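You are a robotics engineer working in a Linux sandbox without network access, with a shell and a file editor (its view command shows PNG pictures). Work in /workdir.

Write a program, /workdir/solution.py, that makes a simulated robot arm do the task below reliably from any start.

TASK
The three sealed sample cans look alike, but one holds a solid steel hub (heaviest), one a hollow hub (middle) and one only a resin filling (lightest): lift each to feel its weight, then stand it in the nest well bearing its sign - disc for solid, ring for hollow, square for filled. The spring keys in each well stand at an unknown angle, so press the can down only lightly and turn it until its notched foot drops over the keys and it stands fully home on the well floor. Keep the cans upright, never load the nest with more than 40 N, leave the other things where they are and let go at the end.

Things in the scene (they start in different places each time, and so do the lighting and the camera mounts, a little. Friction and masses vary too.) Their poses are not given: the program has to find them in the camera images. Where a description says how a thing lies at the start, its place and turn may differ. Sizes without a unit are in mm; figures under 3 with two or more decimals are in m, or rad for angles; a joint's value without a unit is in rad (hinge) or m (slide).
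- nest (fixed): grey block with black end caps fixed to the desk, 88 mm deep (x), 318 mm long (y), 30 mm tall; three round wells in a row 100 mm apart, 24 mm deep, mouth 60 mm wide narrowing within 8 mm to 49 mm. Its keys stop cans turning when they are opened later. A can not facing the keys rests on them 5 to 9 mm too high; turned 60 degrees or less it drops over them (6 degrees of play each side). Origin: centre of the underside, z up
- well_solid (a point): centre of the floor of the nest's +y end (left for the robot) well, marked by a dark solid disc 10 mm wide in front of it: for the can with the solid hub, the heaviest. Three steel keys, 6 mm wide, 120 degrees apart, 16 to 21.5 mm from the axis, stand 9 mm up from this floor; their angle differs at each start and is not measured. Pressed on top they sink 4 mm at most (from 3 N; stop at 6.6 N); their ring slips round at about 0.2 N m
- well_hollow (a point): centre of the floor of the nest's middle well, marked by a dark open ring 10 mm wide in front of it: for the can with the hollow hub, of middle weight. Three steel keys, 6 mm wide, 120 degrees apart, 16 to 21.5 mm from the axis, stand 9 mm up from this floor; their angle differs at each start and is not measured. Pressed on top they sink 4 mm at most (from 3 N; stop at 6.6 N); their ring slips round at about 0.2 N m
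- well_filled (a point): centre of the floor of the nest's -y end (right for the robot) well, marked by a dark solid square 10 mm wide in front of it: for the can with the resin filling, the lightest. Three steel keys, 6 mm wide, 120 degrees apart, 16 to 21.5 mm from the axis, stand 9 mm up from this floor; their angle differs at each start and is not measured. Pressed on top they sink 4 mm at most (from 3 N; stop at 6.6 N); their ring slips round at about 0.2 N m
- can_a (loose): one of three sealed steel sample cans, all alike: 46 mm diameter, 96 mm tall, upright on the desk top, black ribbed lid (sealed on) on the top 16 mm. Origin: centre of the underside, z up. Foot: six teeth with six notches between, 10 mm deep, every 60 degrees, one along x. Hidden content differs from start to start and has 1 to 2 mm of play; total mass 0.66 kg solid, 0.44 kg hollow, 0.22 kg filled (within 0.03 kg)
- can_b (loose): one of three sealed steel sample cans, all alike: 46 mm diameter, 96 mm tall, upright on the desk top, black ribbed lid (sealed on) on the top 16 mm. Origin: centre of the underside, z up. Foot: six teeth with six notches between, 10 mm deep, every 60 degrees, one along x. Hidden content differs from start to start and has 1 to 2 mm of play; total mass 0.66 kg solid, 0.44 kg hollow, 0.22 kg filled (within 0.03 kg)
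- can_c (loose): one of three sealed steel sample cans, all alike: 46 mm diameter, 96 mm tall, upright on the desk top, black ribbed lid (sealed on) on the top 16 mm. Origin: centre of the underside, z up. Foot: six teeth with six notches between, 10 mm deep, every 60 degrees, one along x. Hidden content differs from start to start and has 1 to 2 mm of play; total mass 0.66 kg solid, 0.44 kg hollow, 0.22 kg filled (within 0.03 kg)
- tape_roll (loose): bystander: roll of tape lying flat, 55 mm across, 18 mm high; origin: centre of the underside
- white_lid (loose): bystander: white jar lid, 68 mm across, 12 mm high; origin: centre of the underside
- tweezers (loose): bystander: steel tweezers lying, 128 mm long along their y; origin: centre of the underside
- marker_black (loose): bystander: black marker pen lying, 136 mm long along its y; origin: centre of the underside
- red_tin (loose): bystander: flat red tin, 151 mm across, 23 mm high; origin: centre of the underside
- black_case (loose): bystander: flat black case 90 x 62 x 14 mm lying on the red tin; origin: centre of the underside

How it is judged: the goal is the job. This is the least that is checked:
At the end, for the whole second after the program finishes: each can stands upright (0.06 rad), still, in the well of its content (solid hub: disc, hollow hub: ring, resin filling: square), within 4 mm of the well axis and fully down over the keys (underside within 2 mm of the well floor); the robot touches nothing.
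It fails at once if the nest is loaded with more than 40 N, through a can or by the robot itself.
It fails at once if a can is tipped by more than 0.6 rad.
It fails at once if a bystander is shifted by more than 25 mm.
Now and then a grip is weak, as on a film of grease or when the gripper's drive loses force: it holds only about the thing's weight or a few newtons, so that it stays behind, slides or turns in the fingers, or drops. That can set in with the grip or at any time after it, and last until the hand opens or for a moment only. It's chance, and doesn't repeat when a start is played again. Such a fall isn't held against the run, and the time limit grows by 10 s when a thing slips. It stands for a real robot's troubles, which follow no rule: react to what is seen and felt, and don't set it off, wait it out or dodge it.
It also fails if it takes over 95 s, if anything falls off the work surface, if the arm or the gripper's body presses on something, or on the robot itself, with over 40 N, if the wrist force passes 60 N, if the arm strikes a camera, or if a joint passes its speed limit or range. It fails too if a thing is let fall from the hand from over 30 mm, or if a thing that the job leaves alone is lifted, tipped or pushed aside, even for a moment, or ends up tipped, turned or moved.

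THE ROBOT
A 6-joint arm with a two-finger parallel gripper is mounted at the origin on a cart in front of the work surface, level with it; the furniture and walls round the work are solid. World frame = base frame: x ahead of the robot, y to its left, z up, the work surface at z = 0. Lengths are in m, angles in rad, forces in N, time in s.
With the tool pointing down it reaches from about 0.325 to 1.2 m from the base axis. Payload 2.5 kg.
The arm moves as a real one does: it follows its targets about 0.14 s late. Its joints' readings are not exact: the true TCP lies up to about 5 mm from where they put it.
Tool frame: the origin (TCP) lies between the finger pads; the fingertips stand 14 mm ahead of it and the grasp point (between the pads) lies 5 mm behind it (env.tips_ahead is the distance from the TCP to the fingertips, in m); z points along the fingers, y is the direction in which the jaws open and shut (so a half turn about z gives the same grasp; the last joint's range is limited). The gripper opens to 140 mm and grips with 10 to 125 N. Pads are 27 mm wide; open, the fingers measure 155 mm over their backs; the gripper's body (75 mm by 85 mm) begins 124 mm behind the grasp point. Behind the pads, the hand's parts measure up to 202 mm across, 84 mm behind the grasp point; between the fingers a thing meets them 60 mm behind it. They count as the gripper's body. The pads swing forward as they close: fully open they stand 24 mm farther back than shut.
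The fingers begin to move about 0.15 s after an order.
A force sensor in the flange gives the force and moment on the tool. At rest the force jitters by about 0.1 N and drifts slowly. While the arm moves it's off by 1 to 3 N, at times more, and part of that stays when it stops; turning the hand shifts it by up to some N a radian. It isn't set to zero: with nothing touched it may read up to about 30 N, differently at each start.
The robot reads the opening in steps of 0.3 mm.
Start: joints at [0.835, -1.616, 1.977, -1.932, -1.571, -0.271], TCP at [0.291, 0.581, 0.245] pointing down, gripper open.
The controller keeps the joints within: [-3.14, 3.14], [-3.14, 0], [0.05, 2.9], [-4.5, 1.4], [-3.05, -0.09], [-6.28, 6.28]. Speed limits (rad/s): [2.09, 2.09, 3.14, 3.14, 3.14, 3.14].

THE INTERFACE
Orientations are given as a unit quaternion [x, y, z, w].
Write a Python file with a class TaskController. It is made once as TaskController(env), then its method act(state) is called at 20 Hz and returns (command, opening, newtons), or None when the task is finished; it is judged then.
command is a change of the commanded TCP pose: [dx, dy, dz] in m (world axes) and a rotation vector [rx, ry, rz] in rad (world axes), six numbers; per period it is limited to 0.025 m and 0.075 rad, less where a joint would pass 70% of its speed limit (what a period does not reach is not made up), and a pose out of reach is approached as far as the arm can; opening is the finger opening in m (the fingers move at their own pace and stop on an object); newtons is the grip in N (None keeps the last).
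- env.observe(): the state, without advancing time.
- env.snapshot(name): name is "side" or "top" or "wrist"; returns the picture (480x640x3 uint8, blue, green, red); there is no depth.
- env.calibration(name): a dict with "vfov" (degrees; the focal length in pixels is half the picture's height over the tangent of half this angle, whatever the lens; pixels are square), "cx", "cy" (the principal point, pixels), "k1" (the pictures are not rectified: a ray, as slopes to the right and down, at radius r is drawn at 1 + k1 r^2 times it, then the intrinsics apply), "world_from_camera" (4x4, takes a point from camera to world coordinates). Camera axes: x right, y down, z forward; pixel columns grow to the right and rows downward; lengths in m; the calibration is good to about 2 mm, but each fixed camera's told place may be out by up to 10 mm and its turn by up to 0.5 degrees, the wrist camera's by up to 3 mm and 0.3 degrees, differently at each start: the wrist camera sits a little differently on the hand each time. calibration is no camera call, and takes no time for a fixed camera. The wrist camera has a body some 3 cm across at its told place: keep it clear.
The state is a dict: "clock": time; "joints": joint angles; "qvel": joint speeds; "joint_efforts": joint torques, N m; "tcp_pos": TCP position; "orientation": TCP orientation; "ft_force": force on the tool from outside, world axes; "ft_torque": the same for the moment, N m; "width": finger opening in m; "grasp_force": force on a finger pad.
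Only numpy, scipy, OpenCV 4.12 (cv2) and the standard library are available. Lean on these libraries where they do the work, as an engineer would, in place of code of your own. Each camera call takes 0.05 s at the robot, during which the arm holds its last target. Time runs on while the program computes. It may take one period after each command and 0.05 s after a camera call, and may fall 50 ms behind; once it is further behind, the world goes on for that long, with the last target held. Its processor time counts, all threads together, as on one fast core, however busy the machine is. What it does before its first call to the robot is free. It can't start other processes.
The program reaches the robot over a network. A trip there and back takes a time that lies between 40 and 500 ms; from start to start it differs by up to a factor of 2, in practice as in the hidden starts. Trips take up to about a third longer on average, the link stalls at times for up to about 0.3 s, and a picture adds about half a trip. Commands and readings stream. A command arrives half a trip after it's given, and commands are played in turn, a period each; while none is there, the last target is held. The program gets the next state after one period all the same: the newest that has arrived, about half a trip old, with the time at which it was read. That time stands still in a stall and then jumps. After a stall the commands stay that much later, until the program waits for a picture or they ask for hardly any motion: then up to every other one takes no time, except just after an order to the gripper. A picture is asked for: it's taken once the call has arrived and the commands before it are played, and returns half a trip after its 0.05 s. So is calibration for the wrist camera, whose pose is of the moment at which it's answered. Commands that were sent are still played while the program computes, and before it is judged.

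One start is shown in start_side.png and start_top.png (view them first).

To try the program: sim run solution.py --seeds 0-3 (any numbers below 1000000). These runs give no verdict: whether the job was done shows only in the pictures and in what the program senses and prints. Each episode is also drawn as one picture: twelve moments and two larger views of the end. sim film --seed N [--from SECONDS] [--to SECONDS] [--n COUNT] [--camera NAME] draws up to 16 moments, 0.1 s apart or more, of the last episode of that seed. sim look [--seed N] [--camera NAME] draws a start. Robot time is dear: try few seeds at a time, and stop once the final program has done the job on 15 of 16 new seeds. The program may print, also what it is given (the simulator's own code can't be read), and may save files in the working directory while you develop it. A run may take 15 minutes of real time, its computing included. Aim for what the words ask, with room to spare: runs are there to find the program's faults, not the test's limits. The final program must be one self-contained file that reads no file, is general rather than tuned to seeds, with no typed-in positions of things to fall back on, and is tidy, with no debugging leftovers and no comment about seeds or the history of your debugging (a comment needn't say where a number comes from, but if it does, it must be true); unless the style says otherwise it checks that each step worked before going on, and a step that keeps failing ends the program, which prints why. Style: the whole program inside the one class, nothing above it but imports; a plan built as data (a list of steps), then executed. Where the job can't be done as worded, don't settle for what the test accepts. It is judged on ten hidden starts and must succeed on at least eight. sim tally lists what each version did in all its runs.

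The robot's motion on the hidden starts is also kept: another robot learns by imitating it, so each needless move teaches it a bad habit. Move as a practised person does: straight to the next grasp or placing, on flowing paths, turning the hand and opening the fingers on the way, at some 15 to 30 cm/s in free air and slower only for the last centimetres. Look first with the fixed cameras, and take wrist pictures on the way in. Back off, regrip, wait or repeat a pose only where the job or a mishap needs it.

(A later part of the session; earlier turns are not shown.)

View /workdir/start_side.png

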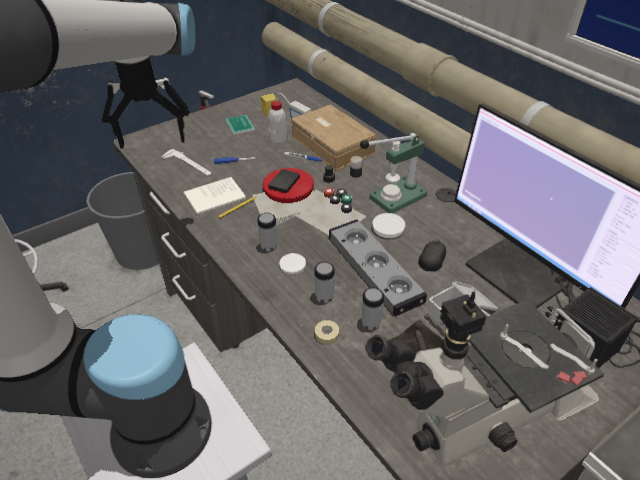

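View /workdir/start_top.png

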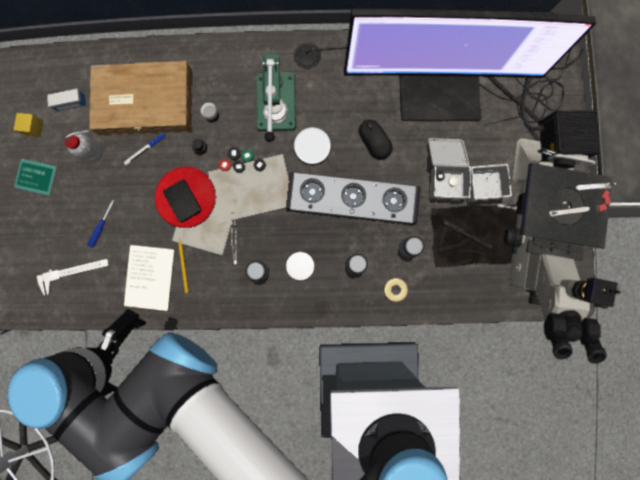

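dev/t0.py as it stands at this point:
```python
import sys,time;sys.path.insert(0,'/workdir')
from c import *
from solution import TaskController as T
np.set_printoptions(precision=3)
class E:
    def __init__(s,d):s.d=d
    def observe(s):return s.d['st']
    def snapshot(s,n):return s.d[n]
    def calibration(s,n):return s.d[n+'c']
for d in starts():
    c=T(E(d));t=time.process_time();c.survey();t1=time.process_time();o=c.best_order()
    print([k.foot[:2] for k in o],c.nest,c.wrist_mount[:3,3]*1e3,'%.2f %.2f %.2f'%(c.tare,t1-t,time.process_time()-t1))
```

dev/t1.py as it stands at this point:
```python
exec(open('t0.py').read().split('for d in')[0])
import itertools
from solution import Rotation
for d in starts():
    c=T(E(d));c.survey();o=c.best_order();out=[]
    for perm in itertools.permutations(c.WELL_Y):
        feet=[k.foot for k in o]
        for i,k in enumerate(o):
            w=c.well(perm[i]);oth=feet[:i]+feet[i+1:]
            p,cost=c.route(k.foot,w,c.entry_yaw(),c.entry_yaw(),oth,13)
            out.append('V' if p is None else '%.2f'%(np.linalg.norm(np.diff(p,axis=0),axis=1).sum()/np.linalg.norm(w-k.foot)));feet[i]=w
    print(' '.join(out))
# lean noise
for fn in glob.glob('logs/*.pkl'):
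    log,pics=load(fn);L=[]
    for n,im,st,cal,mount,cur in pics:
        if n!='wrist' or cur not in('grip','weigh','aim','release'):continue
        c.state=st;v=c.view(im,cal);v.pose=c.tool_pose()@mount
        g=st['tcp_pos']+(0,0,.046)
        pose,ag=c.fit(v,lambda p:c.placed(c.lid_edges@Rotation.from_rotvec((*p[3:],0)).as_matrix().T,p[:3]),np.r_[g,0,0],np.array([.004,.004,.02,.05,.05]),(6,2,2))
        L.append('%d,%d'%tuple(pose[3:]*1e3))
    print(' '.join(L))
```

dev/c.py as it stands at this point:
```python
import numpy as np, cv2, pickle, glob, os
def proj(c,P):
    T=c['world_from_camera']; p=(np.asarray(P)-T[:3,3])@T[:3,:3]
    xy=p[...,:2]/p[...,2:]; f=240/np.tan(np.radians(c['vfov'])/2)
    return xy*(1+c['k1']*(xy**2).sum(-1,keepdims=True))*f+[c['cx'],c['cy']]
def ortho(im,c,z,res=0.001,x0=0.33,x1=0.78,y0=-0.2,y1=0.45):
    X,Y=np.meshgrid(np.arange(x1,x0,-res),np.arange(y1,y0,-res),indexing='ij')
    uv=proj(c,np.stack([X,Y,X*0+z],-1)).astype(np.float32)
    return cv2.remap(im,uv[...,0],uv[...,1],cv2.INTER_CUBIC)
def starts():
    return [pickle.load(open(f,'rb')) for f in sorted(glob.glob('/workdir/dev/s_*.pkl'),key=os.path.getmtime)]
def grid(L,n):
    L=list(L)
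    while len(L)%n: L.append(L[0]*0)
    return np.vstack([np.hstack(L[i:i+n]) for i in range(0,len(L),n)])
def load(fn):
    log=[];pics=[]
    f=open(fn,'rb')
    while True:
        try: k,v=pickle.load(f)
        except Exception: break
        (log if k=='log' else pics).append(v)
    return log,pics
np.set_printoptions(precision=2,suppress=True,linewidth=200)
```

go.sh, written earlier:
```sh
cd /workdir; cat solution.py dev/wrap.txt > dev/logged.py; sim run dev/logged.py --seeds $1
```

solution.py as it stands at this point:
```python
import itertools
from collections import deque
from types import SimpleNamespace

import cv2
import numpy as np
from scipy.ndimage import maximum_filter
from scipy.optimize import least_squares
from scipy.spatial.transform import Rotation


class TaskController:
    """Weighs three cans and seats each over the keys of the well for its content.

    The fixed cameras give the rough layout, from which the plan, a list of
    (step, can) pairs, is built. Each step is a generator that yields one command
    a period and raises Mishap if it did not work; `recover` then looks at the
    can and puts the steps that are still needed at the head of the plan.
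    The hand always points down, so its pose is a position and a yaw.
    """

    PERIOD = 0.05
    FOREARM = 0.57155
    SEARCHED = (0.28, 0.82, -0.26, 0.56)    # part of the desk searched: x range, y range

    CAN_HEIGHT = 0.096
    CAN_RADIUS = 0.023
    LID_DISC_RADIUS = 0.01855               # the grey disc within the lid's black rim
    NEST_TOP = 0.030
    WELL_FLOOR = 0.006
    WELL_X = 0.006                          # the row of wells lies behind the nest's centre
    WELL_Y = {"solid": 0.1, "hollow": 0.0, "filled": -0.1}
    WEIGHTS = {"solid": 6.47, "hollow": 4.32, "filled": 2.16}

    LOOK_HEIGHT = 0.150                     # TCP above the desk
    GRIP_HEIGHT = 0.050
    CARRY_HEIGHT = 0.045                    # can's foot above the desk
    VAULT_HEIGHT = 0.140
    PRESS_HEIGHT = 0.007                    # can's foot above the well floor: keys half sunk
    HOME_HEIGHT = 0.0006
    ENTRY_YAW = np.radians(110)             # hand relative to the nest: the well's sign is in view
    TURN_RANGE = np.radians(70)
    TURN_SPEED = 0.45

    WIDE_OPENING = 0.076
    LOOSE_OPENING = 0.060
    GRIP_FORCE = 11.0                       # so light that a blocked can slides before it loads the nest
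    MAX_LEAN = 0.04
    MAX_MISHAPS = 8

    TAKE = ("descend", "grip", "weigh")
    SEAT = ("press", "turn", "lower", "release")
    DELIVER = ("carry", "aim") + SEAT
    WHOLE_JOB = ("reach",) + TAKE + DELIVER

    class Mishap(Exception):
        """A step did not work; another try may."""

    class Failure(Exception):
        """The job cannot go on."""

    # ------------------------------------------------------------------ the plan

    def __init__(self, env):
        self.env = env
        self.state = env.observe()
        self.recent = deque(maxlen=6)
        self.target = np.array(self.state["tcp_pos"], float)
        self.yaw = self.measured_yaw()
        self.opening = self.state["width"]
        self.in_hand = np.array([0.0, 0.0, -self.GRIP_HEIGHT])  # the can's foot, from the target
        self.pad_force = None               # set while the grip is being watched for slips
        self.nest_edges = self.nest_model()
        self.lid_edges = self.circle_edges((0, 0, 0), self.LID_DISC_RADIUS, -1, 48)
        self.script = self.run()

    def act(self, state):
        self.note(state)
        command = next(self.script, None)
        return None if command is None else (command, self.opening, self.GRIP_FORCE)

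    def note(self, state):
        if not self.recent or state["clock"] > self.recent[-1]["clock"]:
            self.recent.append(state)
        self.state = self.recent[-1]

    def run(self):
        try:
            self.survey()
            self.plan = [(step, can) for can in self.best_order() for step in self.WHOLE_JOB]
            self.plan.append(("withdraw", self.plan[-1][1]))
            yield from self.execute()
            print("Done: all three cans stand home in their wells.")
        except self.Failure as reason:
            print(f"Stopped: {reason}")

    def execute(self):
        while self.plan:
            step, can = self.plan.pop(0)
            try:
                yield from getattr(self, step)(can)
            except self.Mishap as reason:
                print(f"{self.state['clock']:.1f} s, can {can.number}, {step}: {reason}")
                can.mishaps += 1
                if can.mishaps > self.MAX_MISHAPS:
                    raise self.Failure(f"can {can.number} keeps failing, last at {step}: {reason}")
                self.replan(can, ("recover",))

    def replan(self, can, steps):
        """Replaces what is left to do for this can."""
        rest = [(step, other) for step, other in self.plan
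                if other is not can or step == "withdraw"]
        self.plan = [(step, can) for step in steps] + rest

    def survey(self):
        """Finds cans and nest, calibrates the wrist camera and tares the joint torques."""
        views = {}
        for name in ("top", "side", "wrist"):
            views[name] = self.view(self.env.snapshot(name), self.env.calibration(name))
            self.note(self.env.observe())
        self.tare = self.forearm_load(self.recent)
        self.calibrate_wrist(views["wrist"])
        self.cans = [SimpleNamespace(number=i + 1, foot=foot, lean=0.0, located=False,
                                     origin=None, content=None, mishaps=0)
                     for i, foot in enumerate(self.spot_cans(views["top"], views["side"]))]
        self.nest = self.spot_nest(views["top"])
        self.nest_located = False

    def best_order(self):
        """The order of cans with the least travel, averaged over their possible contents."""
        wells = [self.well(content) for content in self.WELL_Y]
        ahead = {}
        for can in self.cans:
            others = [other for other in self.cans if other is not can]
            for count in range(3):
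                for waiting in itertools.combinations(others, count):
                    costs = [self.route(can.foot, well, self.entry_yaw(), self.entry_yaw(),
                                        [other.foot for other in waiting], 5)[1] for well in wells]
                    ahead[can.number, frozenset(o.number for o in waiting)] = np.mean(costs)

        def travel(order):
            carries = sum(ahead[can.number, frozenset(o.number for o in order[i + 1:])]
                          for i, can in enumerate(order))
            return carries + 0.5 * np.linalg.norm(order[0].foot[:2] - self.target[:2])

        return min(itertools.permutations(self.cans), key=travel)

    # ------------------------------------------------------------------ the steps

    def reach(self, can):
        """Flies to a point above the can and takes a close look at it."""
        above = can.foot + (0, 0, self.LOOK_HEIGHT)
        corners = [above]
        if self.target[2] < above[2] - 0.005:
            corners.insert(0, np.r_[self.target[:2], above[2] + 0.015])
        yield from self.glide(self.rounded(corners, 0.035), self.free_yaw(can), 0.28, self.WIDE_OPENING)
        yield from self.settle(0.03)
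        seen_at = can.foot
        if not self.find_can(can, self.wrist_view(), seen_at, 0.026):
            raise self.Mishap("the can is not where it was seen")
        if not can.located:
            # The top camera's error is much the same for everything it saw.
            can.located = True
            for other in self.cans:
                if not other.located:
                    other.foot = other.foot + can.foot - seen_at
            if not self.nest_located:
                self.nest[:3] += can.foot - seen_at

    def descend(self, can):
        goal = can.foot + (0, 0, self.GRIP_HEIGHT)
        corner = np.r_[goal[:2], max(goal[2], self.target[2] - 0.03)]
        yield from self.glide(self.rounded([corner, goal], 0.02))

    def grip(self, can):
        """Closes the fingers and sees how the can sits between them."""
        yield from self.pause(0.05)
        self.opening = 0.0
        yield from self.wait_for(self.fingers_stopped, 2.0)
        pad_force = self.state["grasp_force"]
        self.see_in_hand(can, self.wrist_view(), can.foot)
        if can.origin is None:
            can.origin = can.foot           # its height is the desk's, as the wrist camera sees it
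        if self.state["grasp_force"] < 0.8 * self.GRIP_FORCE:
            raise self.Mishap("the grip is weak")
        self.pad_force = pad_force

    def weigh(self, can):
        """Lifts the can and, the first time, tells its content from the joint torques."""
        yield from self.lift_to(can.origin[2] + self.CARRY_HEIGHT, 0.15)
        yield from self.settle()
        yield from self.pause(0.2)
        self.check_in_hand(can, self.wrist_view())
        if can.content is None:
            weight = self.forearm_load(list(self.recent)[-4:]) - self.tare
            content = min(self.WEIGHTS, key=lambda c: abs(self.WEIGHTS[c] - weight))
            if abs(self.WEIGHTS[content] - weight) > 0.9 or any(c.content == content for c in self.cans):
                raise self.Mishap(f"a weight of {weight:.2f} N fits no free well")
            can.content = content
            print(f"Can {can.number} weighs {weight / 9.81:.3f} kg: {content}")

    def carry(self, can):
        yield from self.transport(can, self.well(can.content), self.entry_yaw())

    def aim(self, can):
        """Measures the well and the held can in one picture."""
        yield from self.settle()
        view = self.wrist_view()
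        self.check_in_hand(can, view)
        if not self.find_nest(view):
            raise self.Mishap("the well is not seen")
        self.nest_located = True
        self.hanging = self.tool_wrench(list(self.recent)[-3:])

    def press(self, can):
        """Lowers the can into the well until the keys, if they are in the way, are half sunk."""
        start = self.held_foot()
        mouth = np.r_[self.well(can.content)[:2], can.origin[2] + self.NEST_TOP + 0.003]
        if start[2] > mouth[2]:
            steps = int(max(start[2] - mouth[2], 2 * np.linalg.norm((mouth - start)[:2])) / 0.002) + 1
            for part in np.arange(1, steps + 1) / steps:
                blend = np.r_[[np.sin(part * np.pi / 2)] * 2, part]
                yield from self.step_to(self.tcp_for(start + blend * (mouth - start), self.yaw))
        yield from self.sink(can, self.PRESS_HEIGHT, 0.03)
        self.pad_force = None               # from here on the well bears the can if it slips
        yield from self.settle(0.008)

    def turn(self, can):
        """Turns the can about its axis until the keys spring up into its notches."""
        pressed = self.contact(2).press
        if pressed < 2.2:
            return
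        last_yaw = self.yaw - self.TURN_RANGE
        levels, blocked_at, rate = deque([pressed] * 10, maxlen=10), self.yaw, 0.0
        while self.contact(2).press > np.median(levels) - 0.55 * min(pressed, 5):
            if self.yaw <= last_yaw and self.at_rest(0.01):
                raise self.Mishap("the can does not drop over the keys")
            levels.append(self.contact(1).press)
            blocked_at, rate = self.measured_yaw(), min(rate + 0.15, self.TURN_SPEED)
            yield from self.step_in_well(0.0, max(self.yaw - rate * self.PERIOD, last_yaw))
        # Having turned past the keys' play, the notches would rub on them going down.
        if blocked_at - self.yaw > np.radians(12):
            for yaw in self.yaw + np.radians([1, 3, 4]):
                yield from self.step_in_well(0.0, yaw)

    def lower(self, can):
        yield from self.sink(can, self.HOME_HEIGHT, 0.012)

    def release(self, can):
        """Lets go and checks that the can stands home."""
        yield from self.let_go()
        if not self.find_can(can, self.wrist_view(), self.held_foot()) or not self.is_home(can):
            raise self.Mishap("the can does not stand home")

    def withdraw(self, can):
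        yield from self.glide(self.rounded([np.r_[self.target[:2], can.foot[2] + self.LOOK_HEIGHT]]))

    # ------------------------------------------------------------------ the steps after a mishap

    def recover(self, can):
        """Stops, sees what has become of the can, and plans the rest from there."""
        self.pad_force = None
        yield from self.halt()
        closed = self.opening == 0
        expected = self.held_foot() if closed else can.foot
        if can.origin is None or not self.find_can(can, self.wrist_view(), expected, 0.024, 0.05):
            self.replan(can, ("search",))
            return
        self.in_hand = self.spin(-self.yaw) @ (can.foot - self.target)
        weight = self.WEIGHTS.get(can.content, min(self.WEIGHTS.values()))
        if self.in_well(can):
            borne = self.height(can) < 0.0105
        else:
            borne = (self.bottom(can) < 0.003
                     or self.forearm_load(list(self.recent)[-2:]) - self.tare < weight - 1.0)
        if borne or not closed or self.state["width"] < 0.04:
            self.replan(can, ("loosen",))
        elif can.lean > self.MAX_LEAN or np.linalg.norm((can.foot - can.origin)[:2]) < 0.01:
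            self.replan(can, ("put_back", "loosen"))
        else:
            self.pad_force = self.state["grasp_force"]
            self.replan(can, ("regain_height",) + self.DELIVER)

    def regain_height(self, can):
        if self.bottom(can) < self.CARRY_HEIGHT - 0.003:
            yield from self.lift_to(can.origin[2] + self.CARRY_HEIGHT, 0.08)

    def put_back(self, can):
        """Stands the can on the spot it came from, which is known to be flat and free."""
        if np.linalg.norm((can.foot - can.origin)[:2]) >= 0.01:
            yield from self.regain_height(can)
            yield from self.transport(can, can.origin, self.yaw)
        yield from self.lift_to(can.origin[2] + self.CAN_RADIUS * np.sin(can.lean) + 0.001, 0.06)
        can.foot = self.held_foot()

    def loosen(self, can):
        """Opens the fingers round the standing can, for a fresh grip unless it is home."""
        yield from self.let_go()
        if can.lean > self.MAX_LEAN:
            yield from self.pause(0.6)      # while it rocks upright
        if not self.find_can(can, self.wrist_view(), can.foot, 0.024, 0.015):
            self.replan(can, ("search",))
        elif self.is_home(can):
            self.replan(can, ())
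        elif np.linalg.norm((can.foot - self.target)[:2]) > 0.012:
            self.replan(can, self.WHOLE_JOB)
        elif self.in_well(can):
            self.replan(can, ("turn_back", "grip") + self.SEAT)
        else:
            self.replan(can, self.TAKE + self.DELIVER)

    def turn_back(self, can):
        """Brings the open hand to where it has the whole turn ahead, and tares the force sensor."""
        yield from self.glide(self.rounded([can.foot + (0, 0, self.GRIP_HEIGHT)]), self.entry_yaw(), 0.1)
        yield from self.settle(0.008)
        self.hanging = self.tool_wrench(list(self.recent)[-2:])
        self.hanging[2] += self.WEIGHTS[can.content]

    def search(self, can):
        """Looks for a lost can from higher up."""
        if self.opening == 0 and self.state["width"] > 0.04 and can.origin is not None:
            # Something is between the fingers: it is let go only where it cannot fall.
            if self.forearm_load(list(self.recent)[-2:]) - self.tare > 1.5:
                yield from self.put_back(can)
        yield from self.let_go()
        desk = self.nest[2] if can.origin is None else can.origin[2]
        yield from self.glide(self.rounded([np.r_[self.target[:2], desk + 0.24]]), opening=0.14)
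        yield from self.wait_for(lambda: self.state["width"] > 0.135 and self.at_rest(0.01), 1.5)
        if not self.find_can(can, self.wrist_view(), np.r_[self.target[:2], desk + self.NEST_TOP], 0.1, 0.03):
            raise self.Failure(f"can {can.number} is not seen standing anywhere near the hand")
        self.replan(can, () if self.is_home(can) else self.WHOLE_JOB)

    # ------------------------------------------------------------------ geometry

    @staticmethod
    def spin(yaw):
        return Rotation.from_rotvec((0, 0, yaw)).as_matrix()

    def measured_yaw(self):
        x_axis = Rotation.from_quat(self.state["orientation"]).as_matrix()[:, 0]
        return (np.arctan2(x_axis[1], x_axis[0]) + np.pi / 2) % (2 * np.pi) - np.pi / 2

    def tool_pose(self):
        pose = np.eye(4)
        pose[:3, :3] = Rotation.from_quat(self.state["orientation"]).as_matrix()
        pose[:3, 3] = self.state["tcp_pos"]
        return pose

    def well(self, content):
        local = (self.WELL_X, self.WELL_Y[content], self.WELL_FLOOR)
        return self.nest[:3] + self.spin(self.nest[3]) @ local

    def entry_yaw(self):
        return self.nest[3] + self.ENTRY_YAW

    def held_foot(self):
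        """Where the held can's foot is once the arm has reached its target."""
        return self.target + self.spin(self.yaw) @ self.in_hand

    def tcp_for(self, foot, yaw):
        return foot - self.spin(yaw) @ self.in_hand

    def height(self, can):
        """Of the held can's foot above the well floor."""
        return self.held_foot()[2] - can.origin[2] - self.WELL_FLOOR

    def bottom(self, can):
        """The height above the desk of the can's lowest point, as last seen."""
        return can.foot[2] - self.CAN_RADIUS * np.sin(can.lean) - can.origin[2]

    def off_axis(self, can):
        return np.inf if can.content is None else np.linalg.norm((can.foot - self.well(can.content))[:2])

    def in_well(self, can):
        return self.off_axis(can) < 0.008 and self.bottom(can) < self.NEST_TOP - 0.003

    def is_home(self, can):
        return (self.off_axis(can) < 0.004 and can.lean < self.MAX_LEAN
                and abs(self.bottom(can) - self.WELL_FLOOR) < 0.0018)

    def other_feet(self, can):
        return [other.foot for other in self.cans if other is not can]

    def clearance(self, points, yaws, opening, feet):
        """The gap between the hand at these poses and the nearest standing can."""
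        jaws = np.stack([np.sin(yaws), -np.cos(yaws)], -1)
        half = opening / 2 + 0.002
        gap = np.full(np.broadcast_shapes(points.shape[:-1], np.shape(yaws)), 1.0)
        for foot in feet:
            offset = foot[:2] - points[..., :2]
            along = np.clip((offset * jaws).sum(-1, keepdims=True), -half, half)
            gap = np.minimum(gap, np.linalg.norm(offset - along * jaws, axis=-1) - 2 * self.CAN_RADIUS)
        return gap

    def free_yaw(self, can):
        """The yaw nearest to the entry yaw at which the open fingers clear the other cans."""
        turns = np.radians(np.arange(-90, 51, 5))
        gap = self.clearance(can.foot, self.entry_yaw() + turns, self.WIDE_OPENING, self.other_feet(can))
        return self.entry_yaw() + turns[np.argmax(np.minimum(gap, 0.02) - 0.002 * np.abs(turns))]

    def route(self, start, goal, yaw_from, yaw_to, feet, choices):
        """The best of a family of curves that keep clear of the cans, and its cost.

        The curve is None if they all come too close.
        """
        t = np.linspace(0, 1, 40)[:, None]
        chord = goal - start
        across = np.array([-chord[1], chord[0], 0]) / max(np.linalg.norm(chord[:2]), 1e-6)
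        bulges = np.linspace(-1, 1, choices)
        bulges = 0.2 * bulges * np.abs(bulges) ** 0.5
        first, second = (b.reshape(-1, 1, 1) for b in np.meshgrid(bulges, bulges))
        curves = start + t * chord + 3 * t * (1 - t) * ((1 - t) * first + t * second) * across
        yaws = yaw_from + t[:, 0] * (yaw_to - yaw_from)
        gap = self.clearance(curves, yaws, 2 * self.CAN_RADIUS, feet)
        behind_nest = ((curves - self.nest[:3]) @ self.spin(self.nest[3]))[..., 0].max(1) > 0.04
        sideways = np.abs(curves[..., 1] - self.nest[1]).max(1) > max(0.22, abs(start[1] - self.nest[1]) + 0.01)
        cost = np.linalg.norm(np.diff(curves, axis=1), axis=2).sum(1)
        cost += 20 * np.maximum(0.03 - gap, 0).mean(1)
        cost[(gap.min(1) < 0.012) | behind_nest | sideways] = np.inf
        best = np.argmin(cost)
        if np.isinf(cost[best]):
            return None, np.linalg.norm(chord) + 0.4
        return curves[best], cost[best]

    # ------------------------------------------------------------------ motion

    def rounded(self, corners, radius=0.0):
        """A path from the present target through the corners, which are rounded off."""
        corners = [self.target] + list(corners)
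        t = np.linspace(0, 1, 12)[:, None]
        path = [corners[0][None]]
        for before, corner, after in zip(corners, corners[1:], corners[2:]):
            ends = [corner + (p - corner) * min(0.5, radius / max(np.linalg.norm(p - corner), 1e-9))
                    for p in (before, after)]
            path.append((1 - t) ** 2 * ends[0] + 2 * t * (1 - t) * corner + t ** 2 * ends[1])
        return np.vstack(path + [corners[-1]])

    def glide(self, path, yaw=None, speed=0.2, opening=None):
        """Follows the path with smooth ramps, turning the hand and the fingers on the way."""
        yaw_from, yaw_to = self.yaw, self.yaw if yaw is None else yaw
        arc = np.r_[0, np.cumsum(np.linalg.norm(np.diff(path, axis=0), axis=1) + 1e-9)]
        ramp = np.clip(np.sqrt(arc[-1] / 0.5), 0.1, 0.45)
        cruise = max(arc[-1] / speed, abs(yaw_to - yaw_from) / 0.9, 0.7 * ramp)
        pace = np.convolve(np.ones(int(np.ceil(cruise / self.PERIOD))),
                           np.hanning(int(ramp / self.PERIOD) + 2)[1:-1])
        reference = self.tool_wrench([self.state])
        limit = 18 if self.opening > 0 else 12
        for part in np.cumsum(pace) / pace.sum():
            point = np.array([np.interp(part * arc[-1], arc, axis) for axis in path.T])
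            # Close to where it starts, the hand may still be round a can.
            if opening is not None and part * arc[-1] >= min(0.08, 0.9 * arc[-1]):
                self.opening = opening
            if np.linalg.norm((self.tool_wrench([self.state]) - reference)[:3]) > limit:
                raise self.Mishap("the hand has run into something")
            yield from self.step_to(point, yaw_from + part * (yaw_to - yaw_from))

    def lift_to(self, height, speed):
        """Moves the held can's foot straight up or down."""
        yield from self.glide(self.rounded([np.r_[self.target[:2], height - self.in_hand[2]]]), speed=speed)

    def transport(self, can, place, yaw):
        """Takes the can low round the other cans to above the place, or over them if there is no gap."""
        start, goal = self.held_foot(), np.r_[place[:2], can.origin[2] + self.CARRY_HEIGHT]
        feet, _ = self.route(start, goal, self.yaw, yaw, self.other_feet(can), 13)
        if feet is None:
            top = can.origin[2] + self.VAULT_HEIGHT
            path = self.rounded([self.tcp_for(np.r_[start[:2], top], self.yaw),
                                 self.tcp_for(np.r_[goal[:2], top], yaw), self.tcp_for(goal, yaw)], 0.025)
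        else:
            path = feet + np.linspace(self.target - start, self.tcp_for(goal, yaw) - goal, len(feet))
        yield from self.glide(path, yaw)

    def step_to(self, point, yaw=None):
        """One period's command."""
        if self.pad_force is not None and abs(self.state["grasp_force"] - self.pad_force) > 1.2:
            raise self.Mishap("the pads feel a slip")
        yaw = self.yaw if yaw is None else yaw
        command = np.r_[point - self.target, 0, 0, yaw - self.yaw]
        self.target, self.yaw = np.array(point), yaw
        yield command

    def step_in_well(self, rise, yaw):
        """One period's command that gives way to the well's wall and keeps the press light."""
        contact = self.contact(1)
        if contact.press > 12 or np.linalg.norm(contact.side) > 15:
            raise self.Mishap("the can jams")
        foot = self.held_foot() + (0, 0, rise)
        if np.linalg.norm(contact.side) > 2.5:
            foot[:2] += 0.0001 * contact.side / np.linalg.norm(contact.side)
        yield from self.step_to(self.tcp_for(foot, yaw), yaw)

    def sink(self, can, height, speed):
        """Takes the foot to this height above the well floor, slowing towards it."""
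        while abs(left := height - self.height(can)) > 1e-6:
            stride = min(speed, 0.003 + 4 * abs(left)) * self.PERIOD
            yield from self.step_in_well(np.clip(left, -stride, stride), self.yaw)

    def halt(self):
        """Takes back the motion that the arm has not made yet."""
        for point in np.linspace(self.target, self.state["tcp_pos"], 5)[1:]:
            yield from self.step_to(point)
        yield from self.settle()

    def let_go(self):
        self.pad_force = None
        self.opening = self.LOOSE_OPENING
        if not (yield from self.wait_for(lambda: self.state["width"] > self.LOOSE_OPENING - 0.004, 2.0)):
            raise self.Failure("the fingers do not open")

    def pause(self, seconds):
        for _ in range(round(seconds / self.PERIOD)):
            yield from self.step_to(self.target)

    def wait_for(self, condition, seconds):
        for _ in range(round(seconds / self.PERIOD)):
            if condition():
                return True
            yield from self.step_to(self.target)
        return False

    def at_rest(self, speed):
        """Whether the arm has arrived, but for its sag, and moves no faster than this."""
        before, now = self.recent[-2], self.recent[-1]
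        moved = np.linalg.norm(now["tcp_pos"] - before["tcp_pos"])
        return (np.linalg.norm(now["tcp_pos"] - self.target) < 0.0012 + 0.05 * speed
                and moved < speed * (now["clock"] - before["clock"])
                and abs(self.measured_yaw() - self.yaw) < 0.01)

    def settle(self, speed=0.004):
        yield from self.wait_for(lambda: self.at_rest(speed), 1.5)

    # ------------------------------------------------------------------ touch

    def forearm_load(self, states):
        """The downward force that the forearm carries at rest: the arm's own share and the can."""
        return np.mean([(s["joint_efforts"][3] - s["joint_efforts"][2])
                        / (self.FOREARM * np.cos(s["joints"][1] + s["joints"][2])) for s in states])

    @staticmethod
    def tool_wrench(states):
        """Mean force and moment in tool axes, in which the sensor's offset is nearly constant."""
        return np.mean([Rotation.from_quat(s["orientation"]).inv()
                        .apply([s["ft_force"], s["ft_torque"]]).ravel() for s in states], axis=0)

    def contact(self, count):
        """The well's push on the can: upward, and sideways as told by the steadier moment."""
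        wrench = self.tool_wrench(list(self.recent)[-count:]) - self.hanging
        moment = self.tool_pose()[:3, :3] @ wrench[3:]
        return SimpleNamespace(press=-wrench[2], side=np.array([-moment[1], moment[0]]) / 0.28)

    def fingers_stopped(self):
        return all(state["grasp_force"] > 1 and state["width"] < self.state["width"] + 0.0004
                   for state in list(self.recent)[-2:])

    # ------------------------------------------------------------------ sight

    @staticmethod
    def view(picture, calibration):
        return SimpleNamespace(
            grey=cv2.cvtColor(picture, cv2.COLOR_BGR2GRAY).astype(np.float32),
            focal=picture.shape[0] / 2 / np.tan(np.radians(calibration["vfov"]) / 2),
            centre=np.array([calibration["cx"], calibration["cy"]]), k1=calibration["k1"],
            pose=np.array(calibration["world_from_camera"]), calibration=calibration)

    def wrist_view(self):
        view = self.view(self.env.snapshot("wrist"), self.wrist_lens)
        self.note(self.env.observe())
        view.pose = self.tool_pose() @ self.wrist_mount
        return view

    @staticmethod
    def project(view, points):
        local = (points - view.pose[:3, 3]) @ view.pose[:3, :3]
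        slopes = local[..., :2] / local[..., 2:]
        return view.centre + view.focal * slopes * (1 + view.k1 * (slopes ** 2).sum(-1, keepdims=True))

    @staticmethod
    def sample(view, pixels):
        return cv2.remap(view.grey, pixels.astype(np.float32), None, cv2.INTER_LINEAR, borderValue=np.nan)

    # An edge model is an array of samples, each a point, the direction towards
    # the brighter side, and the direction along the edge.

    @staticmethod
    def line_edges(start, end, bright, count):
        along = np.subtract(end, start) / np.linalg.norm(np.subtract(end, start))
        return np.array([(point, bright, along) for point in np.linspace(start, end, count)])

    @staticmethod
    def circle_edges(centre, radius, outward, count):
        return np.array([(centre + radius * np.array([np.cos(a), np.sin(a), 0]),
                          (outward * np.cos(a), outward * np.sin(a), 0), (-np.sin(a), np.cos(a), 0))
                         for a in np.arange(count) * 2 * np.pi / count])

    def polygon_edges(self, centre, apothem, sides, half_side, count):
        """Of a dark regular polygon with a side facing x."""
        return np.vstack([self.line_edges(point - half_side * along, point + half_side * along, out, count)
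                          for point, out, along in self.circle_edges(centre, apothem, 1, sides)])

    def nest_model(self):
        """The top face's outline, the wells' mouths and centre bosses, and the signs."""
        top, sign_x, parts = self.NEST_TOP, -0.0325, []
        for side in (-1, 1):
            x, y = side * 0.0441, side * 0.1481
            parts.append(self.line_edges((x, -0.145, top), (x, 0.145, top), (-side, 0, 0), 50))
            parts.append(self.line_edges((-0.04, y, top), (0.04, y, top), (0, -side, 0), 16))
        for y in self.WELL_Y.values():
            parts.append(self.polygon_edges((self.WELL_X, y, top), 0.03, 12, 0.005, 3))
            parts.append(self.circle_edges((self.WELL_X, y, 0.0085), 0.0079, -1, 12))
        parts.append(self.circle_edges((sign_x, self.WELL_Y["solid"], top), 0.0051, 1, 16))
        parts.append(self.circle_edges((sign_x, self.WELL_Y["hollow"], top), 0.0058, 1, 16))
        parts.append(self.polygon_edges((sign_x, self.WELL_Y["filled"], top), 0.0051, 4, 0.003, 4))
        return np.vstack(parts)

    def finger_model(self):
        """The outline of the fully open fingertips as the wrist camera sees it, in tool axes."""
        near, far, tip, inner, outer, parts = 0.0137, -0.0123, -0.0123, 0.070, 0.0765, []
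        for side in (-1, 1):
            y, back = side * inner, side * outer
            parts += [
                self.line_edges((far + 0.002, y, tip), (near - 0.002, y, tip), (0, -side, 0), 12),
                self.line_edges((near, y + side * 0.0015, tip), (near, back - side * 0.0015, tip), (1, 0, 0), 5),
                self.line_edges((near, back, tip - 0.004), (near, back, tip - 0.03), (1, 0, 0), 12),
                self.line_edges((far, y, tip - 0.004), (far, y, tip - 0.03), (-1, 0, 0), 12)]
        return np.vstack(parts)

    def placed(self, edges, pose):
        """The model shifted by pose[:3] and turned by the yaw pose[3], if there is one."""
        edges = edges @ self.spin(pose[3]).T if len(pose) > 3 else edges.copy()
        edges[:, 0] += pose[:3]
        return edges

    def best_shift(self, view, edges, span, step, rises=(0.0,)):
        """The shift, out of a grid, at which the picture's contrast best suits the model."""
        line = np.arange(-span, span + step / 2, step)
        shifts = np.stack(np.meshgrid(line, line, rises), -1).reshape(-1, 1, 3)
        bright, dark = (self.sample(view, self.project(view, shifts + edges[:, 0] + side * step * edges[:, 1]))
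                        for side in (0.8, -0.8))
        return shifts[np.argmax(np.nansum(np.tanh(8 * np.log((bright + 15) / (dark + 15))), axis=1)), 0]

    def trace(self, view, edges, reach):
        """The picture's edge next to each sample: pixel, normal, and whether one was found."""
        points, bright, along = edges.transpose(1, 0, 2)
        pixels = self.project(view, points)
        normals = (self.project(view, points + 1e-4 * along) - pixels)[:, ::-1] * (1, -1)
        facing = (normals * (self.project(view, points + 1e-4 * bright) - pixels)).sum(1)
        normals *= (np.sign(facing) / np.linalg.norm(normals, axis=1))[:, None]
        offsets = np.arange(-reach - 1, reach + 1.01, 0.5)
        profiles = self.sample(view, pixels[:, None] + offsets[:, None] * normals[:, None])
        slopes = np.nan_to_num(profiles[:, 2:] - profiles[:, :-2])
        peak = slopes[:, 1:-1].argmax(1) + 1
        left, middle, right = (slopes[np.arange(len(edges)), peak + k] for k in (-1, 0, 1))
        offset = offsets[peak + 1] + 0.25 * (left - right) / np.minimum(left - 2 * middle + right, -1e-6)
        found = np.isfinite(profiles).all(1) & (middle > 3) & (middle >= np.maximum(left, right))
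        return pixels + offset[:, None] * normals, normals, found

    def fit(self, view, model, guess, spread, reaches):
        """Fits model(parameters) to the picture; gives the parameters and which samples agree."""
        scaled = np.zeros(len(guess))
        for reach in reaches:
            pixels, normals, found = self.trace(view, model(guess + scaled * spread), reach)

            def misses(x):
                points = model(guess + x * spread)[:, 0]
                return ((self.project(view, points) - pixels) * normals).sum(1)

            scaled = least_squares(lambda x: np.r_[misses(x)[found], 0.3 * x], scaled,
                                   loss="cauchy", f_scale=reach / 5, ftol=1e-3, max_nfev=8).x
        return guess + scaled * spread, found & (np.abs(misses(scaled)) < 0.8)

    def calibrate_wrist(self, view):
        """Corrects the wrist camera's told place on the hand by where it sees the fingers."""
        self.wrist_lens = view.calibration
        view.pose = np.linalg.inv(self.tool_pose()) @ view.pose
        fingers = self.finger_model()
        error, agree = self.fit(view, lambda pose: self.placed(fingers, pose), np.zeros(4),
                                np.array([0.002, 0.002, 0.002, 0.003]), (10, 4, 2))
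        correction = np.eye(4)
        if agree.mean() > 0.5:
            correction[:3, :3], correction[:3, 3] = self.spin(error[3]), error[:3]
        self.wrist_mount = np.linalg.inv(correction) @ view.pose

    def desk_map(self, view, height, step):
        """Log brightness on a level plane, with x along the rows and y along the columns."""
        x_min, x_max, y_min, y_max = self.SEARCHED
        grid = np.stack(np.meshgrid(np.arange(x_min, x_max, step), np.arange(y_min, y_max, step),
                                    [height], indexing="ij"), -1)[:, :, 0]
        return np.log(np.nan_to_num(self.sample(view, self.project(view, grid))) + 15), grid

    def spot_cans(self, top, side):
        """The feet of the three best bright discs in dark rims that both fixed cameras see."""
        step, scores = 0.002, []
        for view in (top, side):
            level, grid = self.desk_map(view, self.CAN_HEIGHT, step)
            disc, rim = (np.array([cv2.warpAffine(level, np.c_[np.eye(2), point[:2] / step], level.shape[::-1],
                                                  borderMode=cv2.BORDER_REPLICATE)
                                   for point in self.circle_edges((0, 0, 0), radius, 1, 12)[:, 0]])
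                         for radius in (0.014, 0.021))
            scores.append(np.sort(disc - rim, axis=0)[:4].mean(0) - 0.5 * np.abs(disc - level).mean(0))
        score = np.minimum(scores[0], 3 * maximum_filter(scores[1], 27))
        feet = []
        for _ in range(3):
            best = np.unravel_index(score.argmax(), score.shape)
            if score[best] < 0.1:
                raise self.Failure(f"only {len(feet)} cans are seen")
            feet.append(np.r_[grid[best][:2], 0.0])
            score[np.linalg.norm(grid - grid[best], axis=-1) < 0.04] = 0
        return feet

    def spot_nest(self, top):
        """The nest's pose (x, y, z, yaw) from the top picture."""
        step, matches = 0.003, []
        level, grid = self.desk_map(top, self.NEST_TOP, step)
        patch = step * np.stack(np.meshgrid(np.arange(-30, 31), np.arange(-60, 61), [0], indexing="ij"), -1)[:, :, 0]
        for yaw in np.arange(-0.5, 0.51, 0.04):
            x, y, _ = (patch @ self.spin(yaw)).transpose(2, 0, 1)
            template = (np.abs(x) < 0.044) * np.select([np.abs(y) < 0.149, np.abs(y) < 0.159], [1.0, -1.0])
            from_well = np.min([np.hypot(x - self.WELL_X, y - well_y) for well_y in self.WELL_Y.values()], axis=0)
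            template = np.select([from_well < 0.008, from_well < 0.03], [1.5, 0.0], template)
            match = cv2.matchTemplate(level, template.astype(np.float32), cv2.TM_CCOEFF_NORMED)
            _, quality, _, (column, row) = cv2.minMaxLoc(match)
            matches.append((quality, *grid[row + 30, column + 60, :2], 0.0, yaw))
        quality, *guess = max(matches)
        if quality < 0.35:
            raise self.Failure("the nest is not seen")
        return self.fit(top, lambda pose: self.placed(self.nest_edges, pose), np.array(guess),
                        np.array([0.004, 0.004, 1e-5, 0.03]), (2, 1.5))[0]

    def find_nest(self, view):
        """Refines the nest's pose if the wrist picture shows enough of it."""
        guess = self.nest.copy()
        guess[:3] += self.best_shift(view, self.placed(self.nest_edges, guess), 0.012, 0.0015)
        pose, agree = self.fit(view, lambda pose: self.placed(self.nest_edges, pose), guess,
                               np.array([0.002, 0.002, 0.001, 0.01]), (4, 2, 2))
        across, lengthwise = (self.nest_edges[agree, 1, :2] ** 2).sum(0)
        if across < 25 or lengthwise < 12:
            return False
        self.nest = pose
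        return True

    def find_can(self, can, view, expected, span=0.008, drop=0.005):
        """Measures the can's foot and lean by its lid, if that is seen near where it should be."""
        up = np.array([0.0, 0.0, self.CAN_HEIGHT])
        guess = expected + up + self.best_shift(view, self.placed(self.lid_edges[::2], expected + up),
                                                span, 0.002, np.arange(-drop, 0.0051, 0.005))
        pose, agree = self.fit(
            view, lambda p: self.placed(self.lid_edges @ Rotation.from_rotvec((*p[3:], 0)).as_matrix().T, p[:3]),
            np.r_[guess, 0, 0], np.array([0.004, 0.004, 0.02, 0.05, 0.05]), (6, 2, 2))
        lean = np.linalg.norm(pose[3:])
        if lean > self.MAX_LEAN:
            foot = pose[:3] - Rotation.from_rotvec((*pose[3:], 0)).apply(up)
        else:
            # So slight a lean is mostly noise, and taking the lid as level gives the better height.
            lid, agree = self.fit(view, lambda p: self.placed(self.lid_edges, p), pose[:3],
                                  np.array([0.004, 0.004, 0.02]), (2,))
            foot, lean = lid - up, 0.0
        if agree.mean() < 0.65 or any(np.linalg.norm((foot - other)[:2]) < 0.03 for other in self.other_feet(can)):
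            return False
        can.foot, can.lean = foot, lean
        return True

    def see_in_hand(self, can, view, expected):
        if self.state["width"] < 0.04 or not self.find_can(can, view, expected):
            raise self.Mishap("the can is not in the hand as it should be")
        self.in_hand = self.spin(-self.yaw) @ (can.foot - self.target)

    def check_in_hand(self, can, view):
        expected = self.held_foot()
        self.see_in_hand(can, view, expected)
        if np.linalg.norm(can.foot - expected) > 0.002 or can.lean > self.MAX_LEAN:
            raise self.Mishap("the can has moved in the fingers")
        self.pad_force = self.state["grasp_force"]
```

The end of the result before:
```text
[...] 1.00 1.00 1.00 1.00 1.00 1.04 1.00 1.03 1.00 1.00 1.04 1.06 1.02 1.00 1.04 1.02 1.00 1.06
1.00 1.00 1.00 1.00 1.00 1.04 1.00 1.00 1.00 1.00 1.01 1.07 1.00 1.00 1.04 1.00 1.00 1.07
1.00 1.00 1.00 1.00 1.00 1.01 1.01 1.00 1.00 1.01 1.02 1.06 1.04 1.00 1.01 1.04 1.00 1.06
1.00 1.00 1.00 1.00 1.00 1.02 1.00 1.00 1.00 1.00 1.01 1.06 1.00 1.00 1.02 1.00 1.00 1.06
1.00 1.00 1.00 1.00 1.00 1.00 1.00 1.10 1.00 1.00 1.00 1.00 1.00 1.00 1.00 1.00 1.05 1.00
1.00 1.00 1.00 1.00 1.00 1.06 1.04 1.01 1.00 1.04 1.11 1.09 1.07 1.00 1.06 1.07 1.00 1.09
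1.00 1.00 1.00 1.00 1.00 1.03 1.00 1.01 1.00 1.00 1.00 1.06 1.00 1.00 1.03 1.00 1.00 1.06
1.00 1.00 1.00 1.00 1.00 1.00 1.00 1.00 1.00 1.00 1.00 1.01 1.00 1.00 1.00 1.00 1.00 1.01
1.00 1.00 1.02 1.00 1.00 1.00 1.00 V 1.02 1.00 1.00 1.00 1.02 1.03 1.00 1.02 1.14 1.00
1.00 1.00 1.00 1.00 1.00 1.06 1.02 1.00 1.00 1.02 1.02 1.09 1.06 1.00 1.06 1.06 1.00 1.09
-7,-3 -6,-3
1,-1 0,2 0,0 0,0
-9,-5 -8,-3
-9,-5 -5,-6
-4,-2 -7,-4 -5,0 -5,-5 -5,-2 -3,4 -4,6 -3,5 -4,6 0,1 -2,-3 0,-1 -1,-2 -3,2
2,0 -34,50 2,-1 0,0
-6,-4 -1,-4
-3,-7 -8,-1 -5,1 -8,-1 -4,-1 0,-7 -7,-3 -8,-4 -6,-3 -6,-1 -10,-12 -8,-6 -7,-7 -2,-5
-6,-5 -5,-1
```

```bash
cd /workdir; python3 - <<'E'
s=open('solution.py').read()
i=s.index("    def best_order");j=s.index("    # ------------------------------------------------------------------ the steps\n")
s=s[:i]+'''    def best_order(self):
        """The order of cans with the least travel, averaged over their possible contents."""
        yaw = self.entry_yaw()

        def travel(order, wells):
            feet = [can.foot for can in order]
            stops = [self.target] + list(wells[:2])
            return sum(np.linalg.norm((feet[i] - stops[i])[:2])
                       + self.route(feet[i], wells[i], yaw, yaw, list(wells[:i]) + feet[i + 1:], 5)[1]
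                       for i in range(3))

        fillings = list(itertools.permutations([self.well(content) for content in self.WELL_Y]))
        return min(itertools.permutations(self.cans),
                   key=lambda order: sum(travel(order, wells) for wells in fillings))

'''+s[j:]
open('solution.py','w').write(s)
E
cd dev; python3 t0.py | cut -c1-75,120-; python3 t1.py | grep -c V; cd ..; sh dev/go.sh 2-7
```

```text
[array([0.408, 0.296]), array([0.412, 0.05 ]), array([0.474, 0.004])] [ 0.5-211.195] 75.27 0.15 0.03
[array([0.488, 0.232]), array([0.466, 0.086]), array([0.462, 0.012])] [ 0.5-210.71 ] 75.29 0.14 0.03
[array([0.46 , 0.352]), array([0.492, 0.124]), array([ 0.468, -0.034])] [0.10.18 ] 75.40 0.13 0.03
[array([0.514, 0.324]), array([0.47, 0.12]), array([ 0.462, -0.044])] [ 0.6-212.106] 75.30 0.13 0.03
[array([0.4  , 0.404]), array([0.446, 0.006]), array([0.46 , 0.182])] [ 0.6-213.749] 75.35 0.14 0.03
[array([0.382, 0.386]), array([ 0.422, -0.026]), array([0.392, 0.174])] [ 0  -212.562] 75.46 0.13 0.03
[array([0.42, 0.36]), array([0.432, 0.098]), array([ 0.47 , -0.056])] [ 0.6-209.198] 75.40 0.13 0.03
[array([0.486, 0.328]), array([0.524, 0.13 ]), array([ 0.502, -0.018])] [ 05 -210.699] 75.54 0.13 0.03
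[array([0.378, 0.322]), array([0.412, 0.104]), array([ 0.448, -0.074])] [0.10.86 ] 75.60 0.13 0.03
[array([0.518, 0.298]), array([0.446, 0.078]), array([ 0.438, -0.068])] [0.10.892] 75.25 0.14 0.03
[array([0.444, 0.316]), array([0.428, 0.174]), array([ 0.452, -0.038])] [ 04 -213.273] 75.47 0.13 0.03
[array([0.45 , 0.304]), array([ 0.464, -0.026]), array([0.448, 0.174])] [ 03 -212.524] 75.59 0.14 0.03
0
seed 2: ran (36.47 s, 0.17 s of it while the program computed)
  peaks (forces smoothed over 0.04 s; joint_speed as a share of its limit): {'wrist_N': 7.87, 'joint_speed': 0.37}
  printed:
    log /workdir/dev/logs/232_24235.pkl
    Can 3 weighs 0.639 kg: solid
       nest True [ 0.2  0.7 -0.4 -2.4]
       home True [-0.6 -0.4] 0.5
    Can 2 weighs 0.206 kg: filled
       nest True [ 1.1 -0.5  0.2  0.8]
       home True [-0.1 -0.5] 0.8
    Can 1 weighs 0.418 kg: hollow
       nest True [-0.5  0.5  0.1 -0.8]
       home True [-0.2 -0.6] 0.9
    Done: all three cans stand home in their wells.
seed 3: ran (34.82 s, 0.17 s of it while the program computed)
  peaks (forces smoothed over 0.04 s; joint_speed as a share of its limit): {'wrist_N': 7.77, 'joint_speed': 0.39}
  printed:
    log /workdir/dev/logs/2643_24235.pkl
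    Can 3 weighs 0.428 kg: hollow
       nest True [-0.1  1.2  0.2 -8.8]
       home True [-0.4  0.1] 0.4
    Can 2 weighs 0.641 kg: solid
       nest True [-0.8  0.2  0.   0.5]
       home True [-0.6 -1. ] 0.8
    Can 1 weighs 0.184 kg: filled
       nest True [ 1.5 -0.2 -0.2 -0.6]
       home True [-0.3 -0.7] 0.9
    Done: all three cans stand home in their wells.
seed 4: ran (31.05 s, 0.16 s of it while the program computed)
  peaks (forces smoothed over 0.04 s; joint_speed as a share of its limit): {'wrist_N': 8.13, 'joint_speed': 0.36}
  printed:
    log /workdir/dev/logs/6840_24235.pkl
    Can 3 weighs 0.668 kg: solid
       nest True [4.  0.8 0.4 1.2]
       home True [-0.4  0.1] 0.7
    Can 2 weighs 0.208 kg: filled
       nest True [ 1.5 -0.4 -0.3  0.7]
       home True [0.3 0.1] 0.9
    Can 1 weighs 0.420 kg: hollow
       nest True [-0.8  0.2  0.2 -0.7]
       home True [ 0.2 -0.3] 0.8
    Done: all three cans stand home in their wells.
seed 5: ran (42.93 s, 0.17 s of it while the program computed)
  peaks (forces smoothed over 0.04 s; joint_speed as a share of its limit): {'wrist_N': 10.17, 'joint_speed': 0.42}
  printed:
    log /workdir/dev/logs/1031_24235.pkl
    5.4 s, can 1, weigh: the can is not in the hand as it should be
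       -> ('loosen',) foot [380.8 387.4   4.8] bottom 0.2 lean 0.000 [ -0.   -0.  -95.4] g 11.0
       -> ('descend', 'grip') foot [380.8 387.5   4.9] bottom 0.4 lean 0.000 [ -0.   -0.  -95.4] g 0.0
    Can 1 weighs 0.413 kg: hollow
       nest True [ 4.1 -0.2  0.1  0.9]
       home True [ 0.2 -0.6] 0.4
    20.6 s, can 3, weigh: the can has moved in the fingers
       -> ('put_back', 'loosen') foot [424.8 -26.6  35.9] bottom 31.9 lean 0.000 [ -0.5   0.1 -64.3] g 12.2
       -> ('descend', 'grip') foot [424.3 -26.7   4.2] bottom 0.2 lean 0.000 [ -0.5   0.1 -64.3] g 0.0
    Can 3 weighs 0.209 kg: filled
       nest True [ 0.7 -0.2 -0.3 -0.9]
       home True [-0.4 -0.5] 0.9
    Can 2 weighs 0.629 kg: solid
       nest True [-1.4  0.3  0.1  1.4]
       home True [-0.4 -0.8] 1.2
    Done: all three cans stand home in their wells.
seed 6: ran (34.7 s, 0.18 s of it while the program computed)
  peaks (forces smoothed over 0.04 s; joint_speed as a share of its limit): {'wrist_N': 7.64, 'joint_speed': 0.39}
  printed:
    log /workdir/dev/logs/2609_24297.pkl
    Can 1 weighs 0.425 kg: hollow
       nest True [ -1.1   0.6  -0.1 -10.5]
       home True [-0.7 -0.2] 0.5
    Can 3 weighs 0.203 kg: filled
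       nest True [ 0.7 -0.2 -0.2 -0.2]
       home True [-0.9 -0.2] 1.1
    Can 2 weighs 0.627 kg: solid
       nest True [-1.6  0.4  0.3 -0.5]
       home True [-0.  -0.6] 1.3
    Done: all three cans stand home in their wells.
seed 7: ran (31.42 s, 0.16 s of it while the program computed)
  peaks (forces smoothed over 0.04 s; joint_speed as a share of its limit): {'wrist_N': 7.42, 'joint_speed': 0.33}
  printed:
    log /workdir/dev/logs/1566_24300.pkl
    Can 3 weighs 0.600 kg: solid
       nest True [-3.7 -0.7  0.2 -9.6]
       home True [ 0.1 -0.6] 0.5
    Can 2 weighs 0.201 kg: filled
       nest True [ 1.4 -0.5 -0.5  0.4]
       home True [-0.5 -0.1] 0.3
    Can 1 weighs 0.391 kg: hollow
       nest True [-0.6  0.4  0.2 -0.3]
       home True [-0.1 -0.2] 0.8
    Done: all three cans stand home in their wells.
seed 2 drawn, picture: /workdir/pics/film_30_2.png
seed 3 drawn, picture: /workdir/pics/film_30_3.png
seed 4 drawn, picture: /workdir/pics/film_30_4.png
seed 5 drawn, picture: /workdir/pics/film_30_5.png
seed 6 drawn, picture: /workdir/pics/film_30_6.png
seed 7 drawn, picture: /workdir/pics/film_30_7.png
6 run
```

```bash
cd /workdir/dev; cat > t2.py <<'E'
from c import *
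import sys
k=lambda s:(s['joint_efforts'][3]-s['joint_efforts'][2])/(.57155*np.cos(s['joints'][1]+s['joints'][2]))
for fn in sorted(glob.glob('logs/*_242*.pkl')+glob.glob('logs/*_243*.pkl')):
    log,pics=load(fn);print(fn,'tare',np.array([k(p[2]) for p in pics[:3]]+[k(log[0][4])]))
    for i in range(1,len(log)):
        if log[i-1][0]=='weigh' and log[i][0]=='carry': print('  weigh',np.array([k(l[4]) for l in log[i-8:i+3]]))
        if log[i-1][0]=='grip' and log[i][0]=='weigh': print('  grip ',np.array([k(l[4]) for l in log[i-8:i+1]]))
        if log[i-1][0]=='release' and log[i][0]!='release': print('  rel  ',np.array([l[6][0] for l in log[i-8:i+1]]),np.array([k(l[4]) for l in log[i:i+3]]))
E
python3 t2.py
```

```text
logs/1031_24235.pkl tare [75.37 75.3  75.43 75.46]
  grip  [83.19 80.52 78.09 76.89 75.59 75.72 75.33 74.14 74.02]
  grip  [81.21 83.86 85.61 82.62 80.15 77.31 75.82 75.56 72.82]
  weigh [74.72 77.4  78.45 79.1  79.17 79.5  79.36 79.53 79.36 79.47 79.67]
  rel   [-0.34 -0.34 -0.34 -0.88 -0.47 -0.62 -0.51  3.84  0.  ] [74.29 75.09 75.23]
  grip  [84.68 83.6  80.8  78.17 76.88 75.88 75.6  76.35 74.27]
  grip  [68.24 73.73 79.87 82.27 80.27 77.77 76.39 76.28 72.  ]
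  weigh [69.05 72.5  74.87 76.16 76.7  76.98 77.28 77.55 77.33 77.19 77.28]
  rel   [-0.73 -0.54 -0.66 -0.42  7.04 10.01 11.18  1.91  0.  ] [75.65 74.93 74.98]
  grip  [83.74 80.24 78.65 76.66 75.63 75.55 75.3  73.81 74.5 ]
  weigh [78.51 79.95 80.63 80.63 81.61 81.66 81.5  81.49 81.52 81.73 81.61]
  rel   [ 0.29  0.2   0.34  7.77 10.96 12.71 13.16  7.49  6.88] [75.01 75.02 75.21]
logs/1566_24300.pkl tare [75.43 75.36 75.26 75.54]
  grip  [84.57 81.94 79.41 77.38 76.16 75.62 75.41 74.12 74.24]
  weigh [74.37 76.52 79.02 80.16 80.92 81.06 81.37 81.37 81.13 81.37 81.55]
  rel   [-0.62 -0.4  -0.55 -0.2  -0.07 -0.34  1.72  6.57  0.  ] [74.47 75.04 75.37]
  grip  [84.32 81.89 79.33 77.16 76.09 75.59 75.43 72.74 74.16]
  weigh [72.77 74.95 76.05 76.88 77.28 77.49 77.39 77.08 77.08 77.42 77.54]
  rel   [3.99 4.36 4.56 4.71 4.71 4.83 4.83 2.62 0.  ] [75.05 75.31 75.2 ]
  grip  [84.58 82.29 79.76 77.27 76.22 75.44 75.55 71.71 74.46]
  weigh [74.51 76.67 78.35 78.77 78.78 79.44 79.18 79.41 79.23 79.27 79.53]
  rel   [-0.2   0.03 -0.19 -0.07  4.99  7.14  7.69  4.01  4.03] [74.86 75.04 75.23]
logs/232_24235.pkl tare [75.47 75.39 75.46 75.3 ]
  grip  [83.43 80.98 78.67 76.89 75.92 75.52 75.27 72.56 73.77]
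  weigh [75.63 78.23 79.76 80.88 81.21 81.45 81.6  81.5  81.76 81.88 81.62]
  rel   [5.26 5.58 4.91 4.78 4.92 5.1  4.92 6.97 0.  ] [74.98 75.15 75.06]
  grip  [84.22 81.25 78.44 77.09 75.97 75.46 75.27 75.01 74.07]
  weigh [71.26 73.85 75.48 76.65 76.9  77.16 77.39 77.31 77.53 77.45 77.55]
  rel   [1.59 1.94 1.51 1.26 1.34 1.42 2.83 2.37 0.  ] [74.95 75.01 75.16]
  grip  [85.53 82.79 80.26 77.49 76.91 76.91 75.67 71.49 74.32]
  weigh [75.58 75.58 75.58 79.19 79.4  79.72 79.36 79.64 79.55 79.7  79.43]
  rel   [0.27 0.26 0.17 0.18 3.46 6.6  8.86 4.59 4.43] [75.18 75.11 75.04]
logs/2609_24297.pkl tare [75.44 75.3  75.36 75.4 ]
  grip  [84.74 82.36 79.68 77.57 76.89 75.71 75.5  76.46 74.2 ]
  weigh [74.44 77.04 78.31 78.91 78.93 79.44 79.53 79.55 79.53 79.65 79.62]
  rel   [ 0.34 -0.08  0.06  0.06  0.33  0.19  0.1   3.7   0.  ] [74.41 75.06 75.13]
  grip  [83.57 80.15 78.18 78.18 78.18 78.18 78.18 74.15 74.15]
  weigh [72.2  74.55 75.95 76.67 76.96 77.23 77.4  77.29 77.48 77.44 77.27]
  rel   [-0.24 -0.24  0.1   0.16 -0.29  3.26  7.06  2.5   0.  ] [75.48 75.21 75.14]
  grip  [85.03 83.69 80.37 78.46 76.44 75.57 75.61 77.28 74.47]
  weigh [77.42 79.33 80.07 80.71 81.17 81.5  81.58 81.47 81.49 81.76 81.49]
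  rel   [-0.2  -0.23 -0.19  0.26  8.   11.26 11.99  6.8   6.68] [75.07 75.   75.27]
logs/2643_24235.pkl tare [75.61 75.54 75.38 75.4 ]
  grip  [84.29 80.56 78.25 76.63 75.87 75.63 75.4  74.35 74.  ]
  weigh [73.86 76.45 78.18 78.82 78.99 79.63 79.76 79.62 79.73 79.75 79.54]
  rel   [0.49 0.67 0.69 0.68 0.59 0.77 1.03 4.45 0.  ] [74.08 75.22 75.13]
  grip  [84.16 81.64 79.15 76.77 75.81 75.59 75.25 75.67 74.26]
  weigh [76.09 78.11 80.2  80.97 81.36 81.48 81.79 81.76 81.83 81.87 81.73]
  rel   [0.4  0.29 0.34 0.29 5.19 7.5  8.35 6.69 0.  ] [74.86 75.13 75.34]
  grip  [83.61 81.12 78.31 77.09 75.9  75.53 75.25 74.85 74.07]
  weigh [71.59 73.95 75.45 76.63 77.14 77.1  77.26 77.36 77.24 77.39 77.29]
  rel   [0.28 0.08 0.24 0.21 0.06 3.74 6.   1.96 2.38] [75.36 74.96 75.32]
logs/6840_24235.pkl tare [75.33 75.32 75.28 75.35]
  grip  [84.62 82.22 79.45 77.55 76.34 75.6  75.39 73.1  74.25]
  weigh [78.19 79.78 80.87 81.49 81.69 81.72 81.84 81.85 81.96 81.89 81.83]
  rel   [0.79 0.56 0.66 0.4  0.26 0.28 2.08 7.45 0.  ] [74.14 75.14 75.21]
  grip  [84.74 83.16 80.1  77.78 76.36 75.59 75.54 76.04 73.98]
  weigh [72.13 74.66 76.06 76.74 76.99 77.05 77.19 77.36 77.53 77.36 77.35]
  rel   [-0.38 -0.06 -0.44 -0.1   0.65  3.54  4.42  1.99  0.  ] [75.06 75.23 75.14]
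  grip  [84.64 82.25 79.45 77.71 76.07 75.66 75.64 76.66 73.89]
  weigh [72.06 74.11 76.68 78.07 78.81 79.04 79.28 79.44 79.57 79.58 79.45]
  rel   [-0.34 -0.   -0.04  0.56  0.28  2.18  3.33  4.44  4.76] [74.62 75.14 75.3 ]
```

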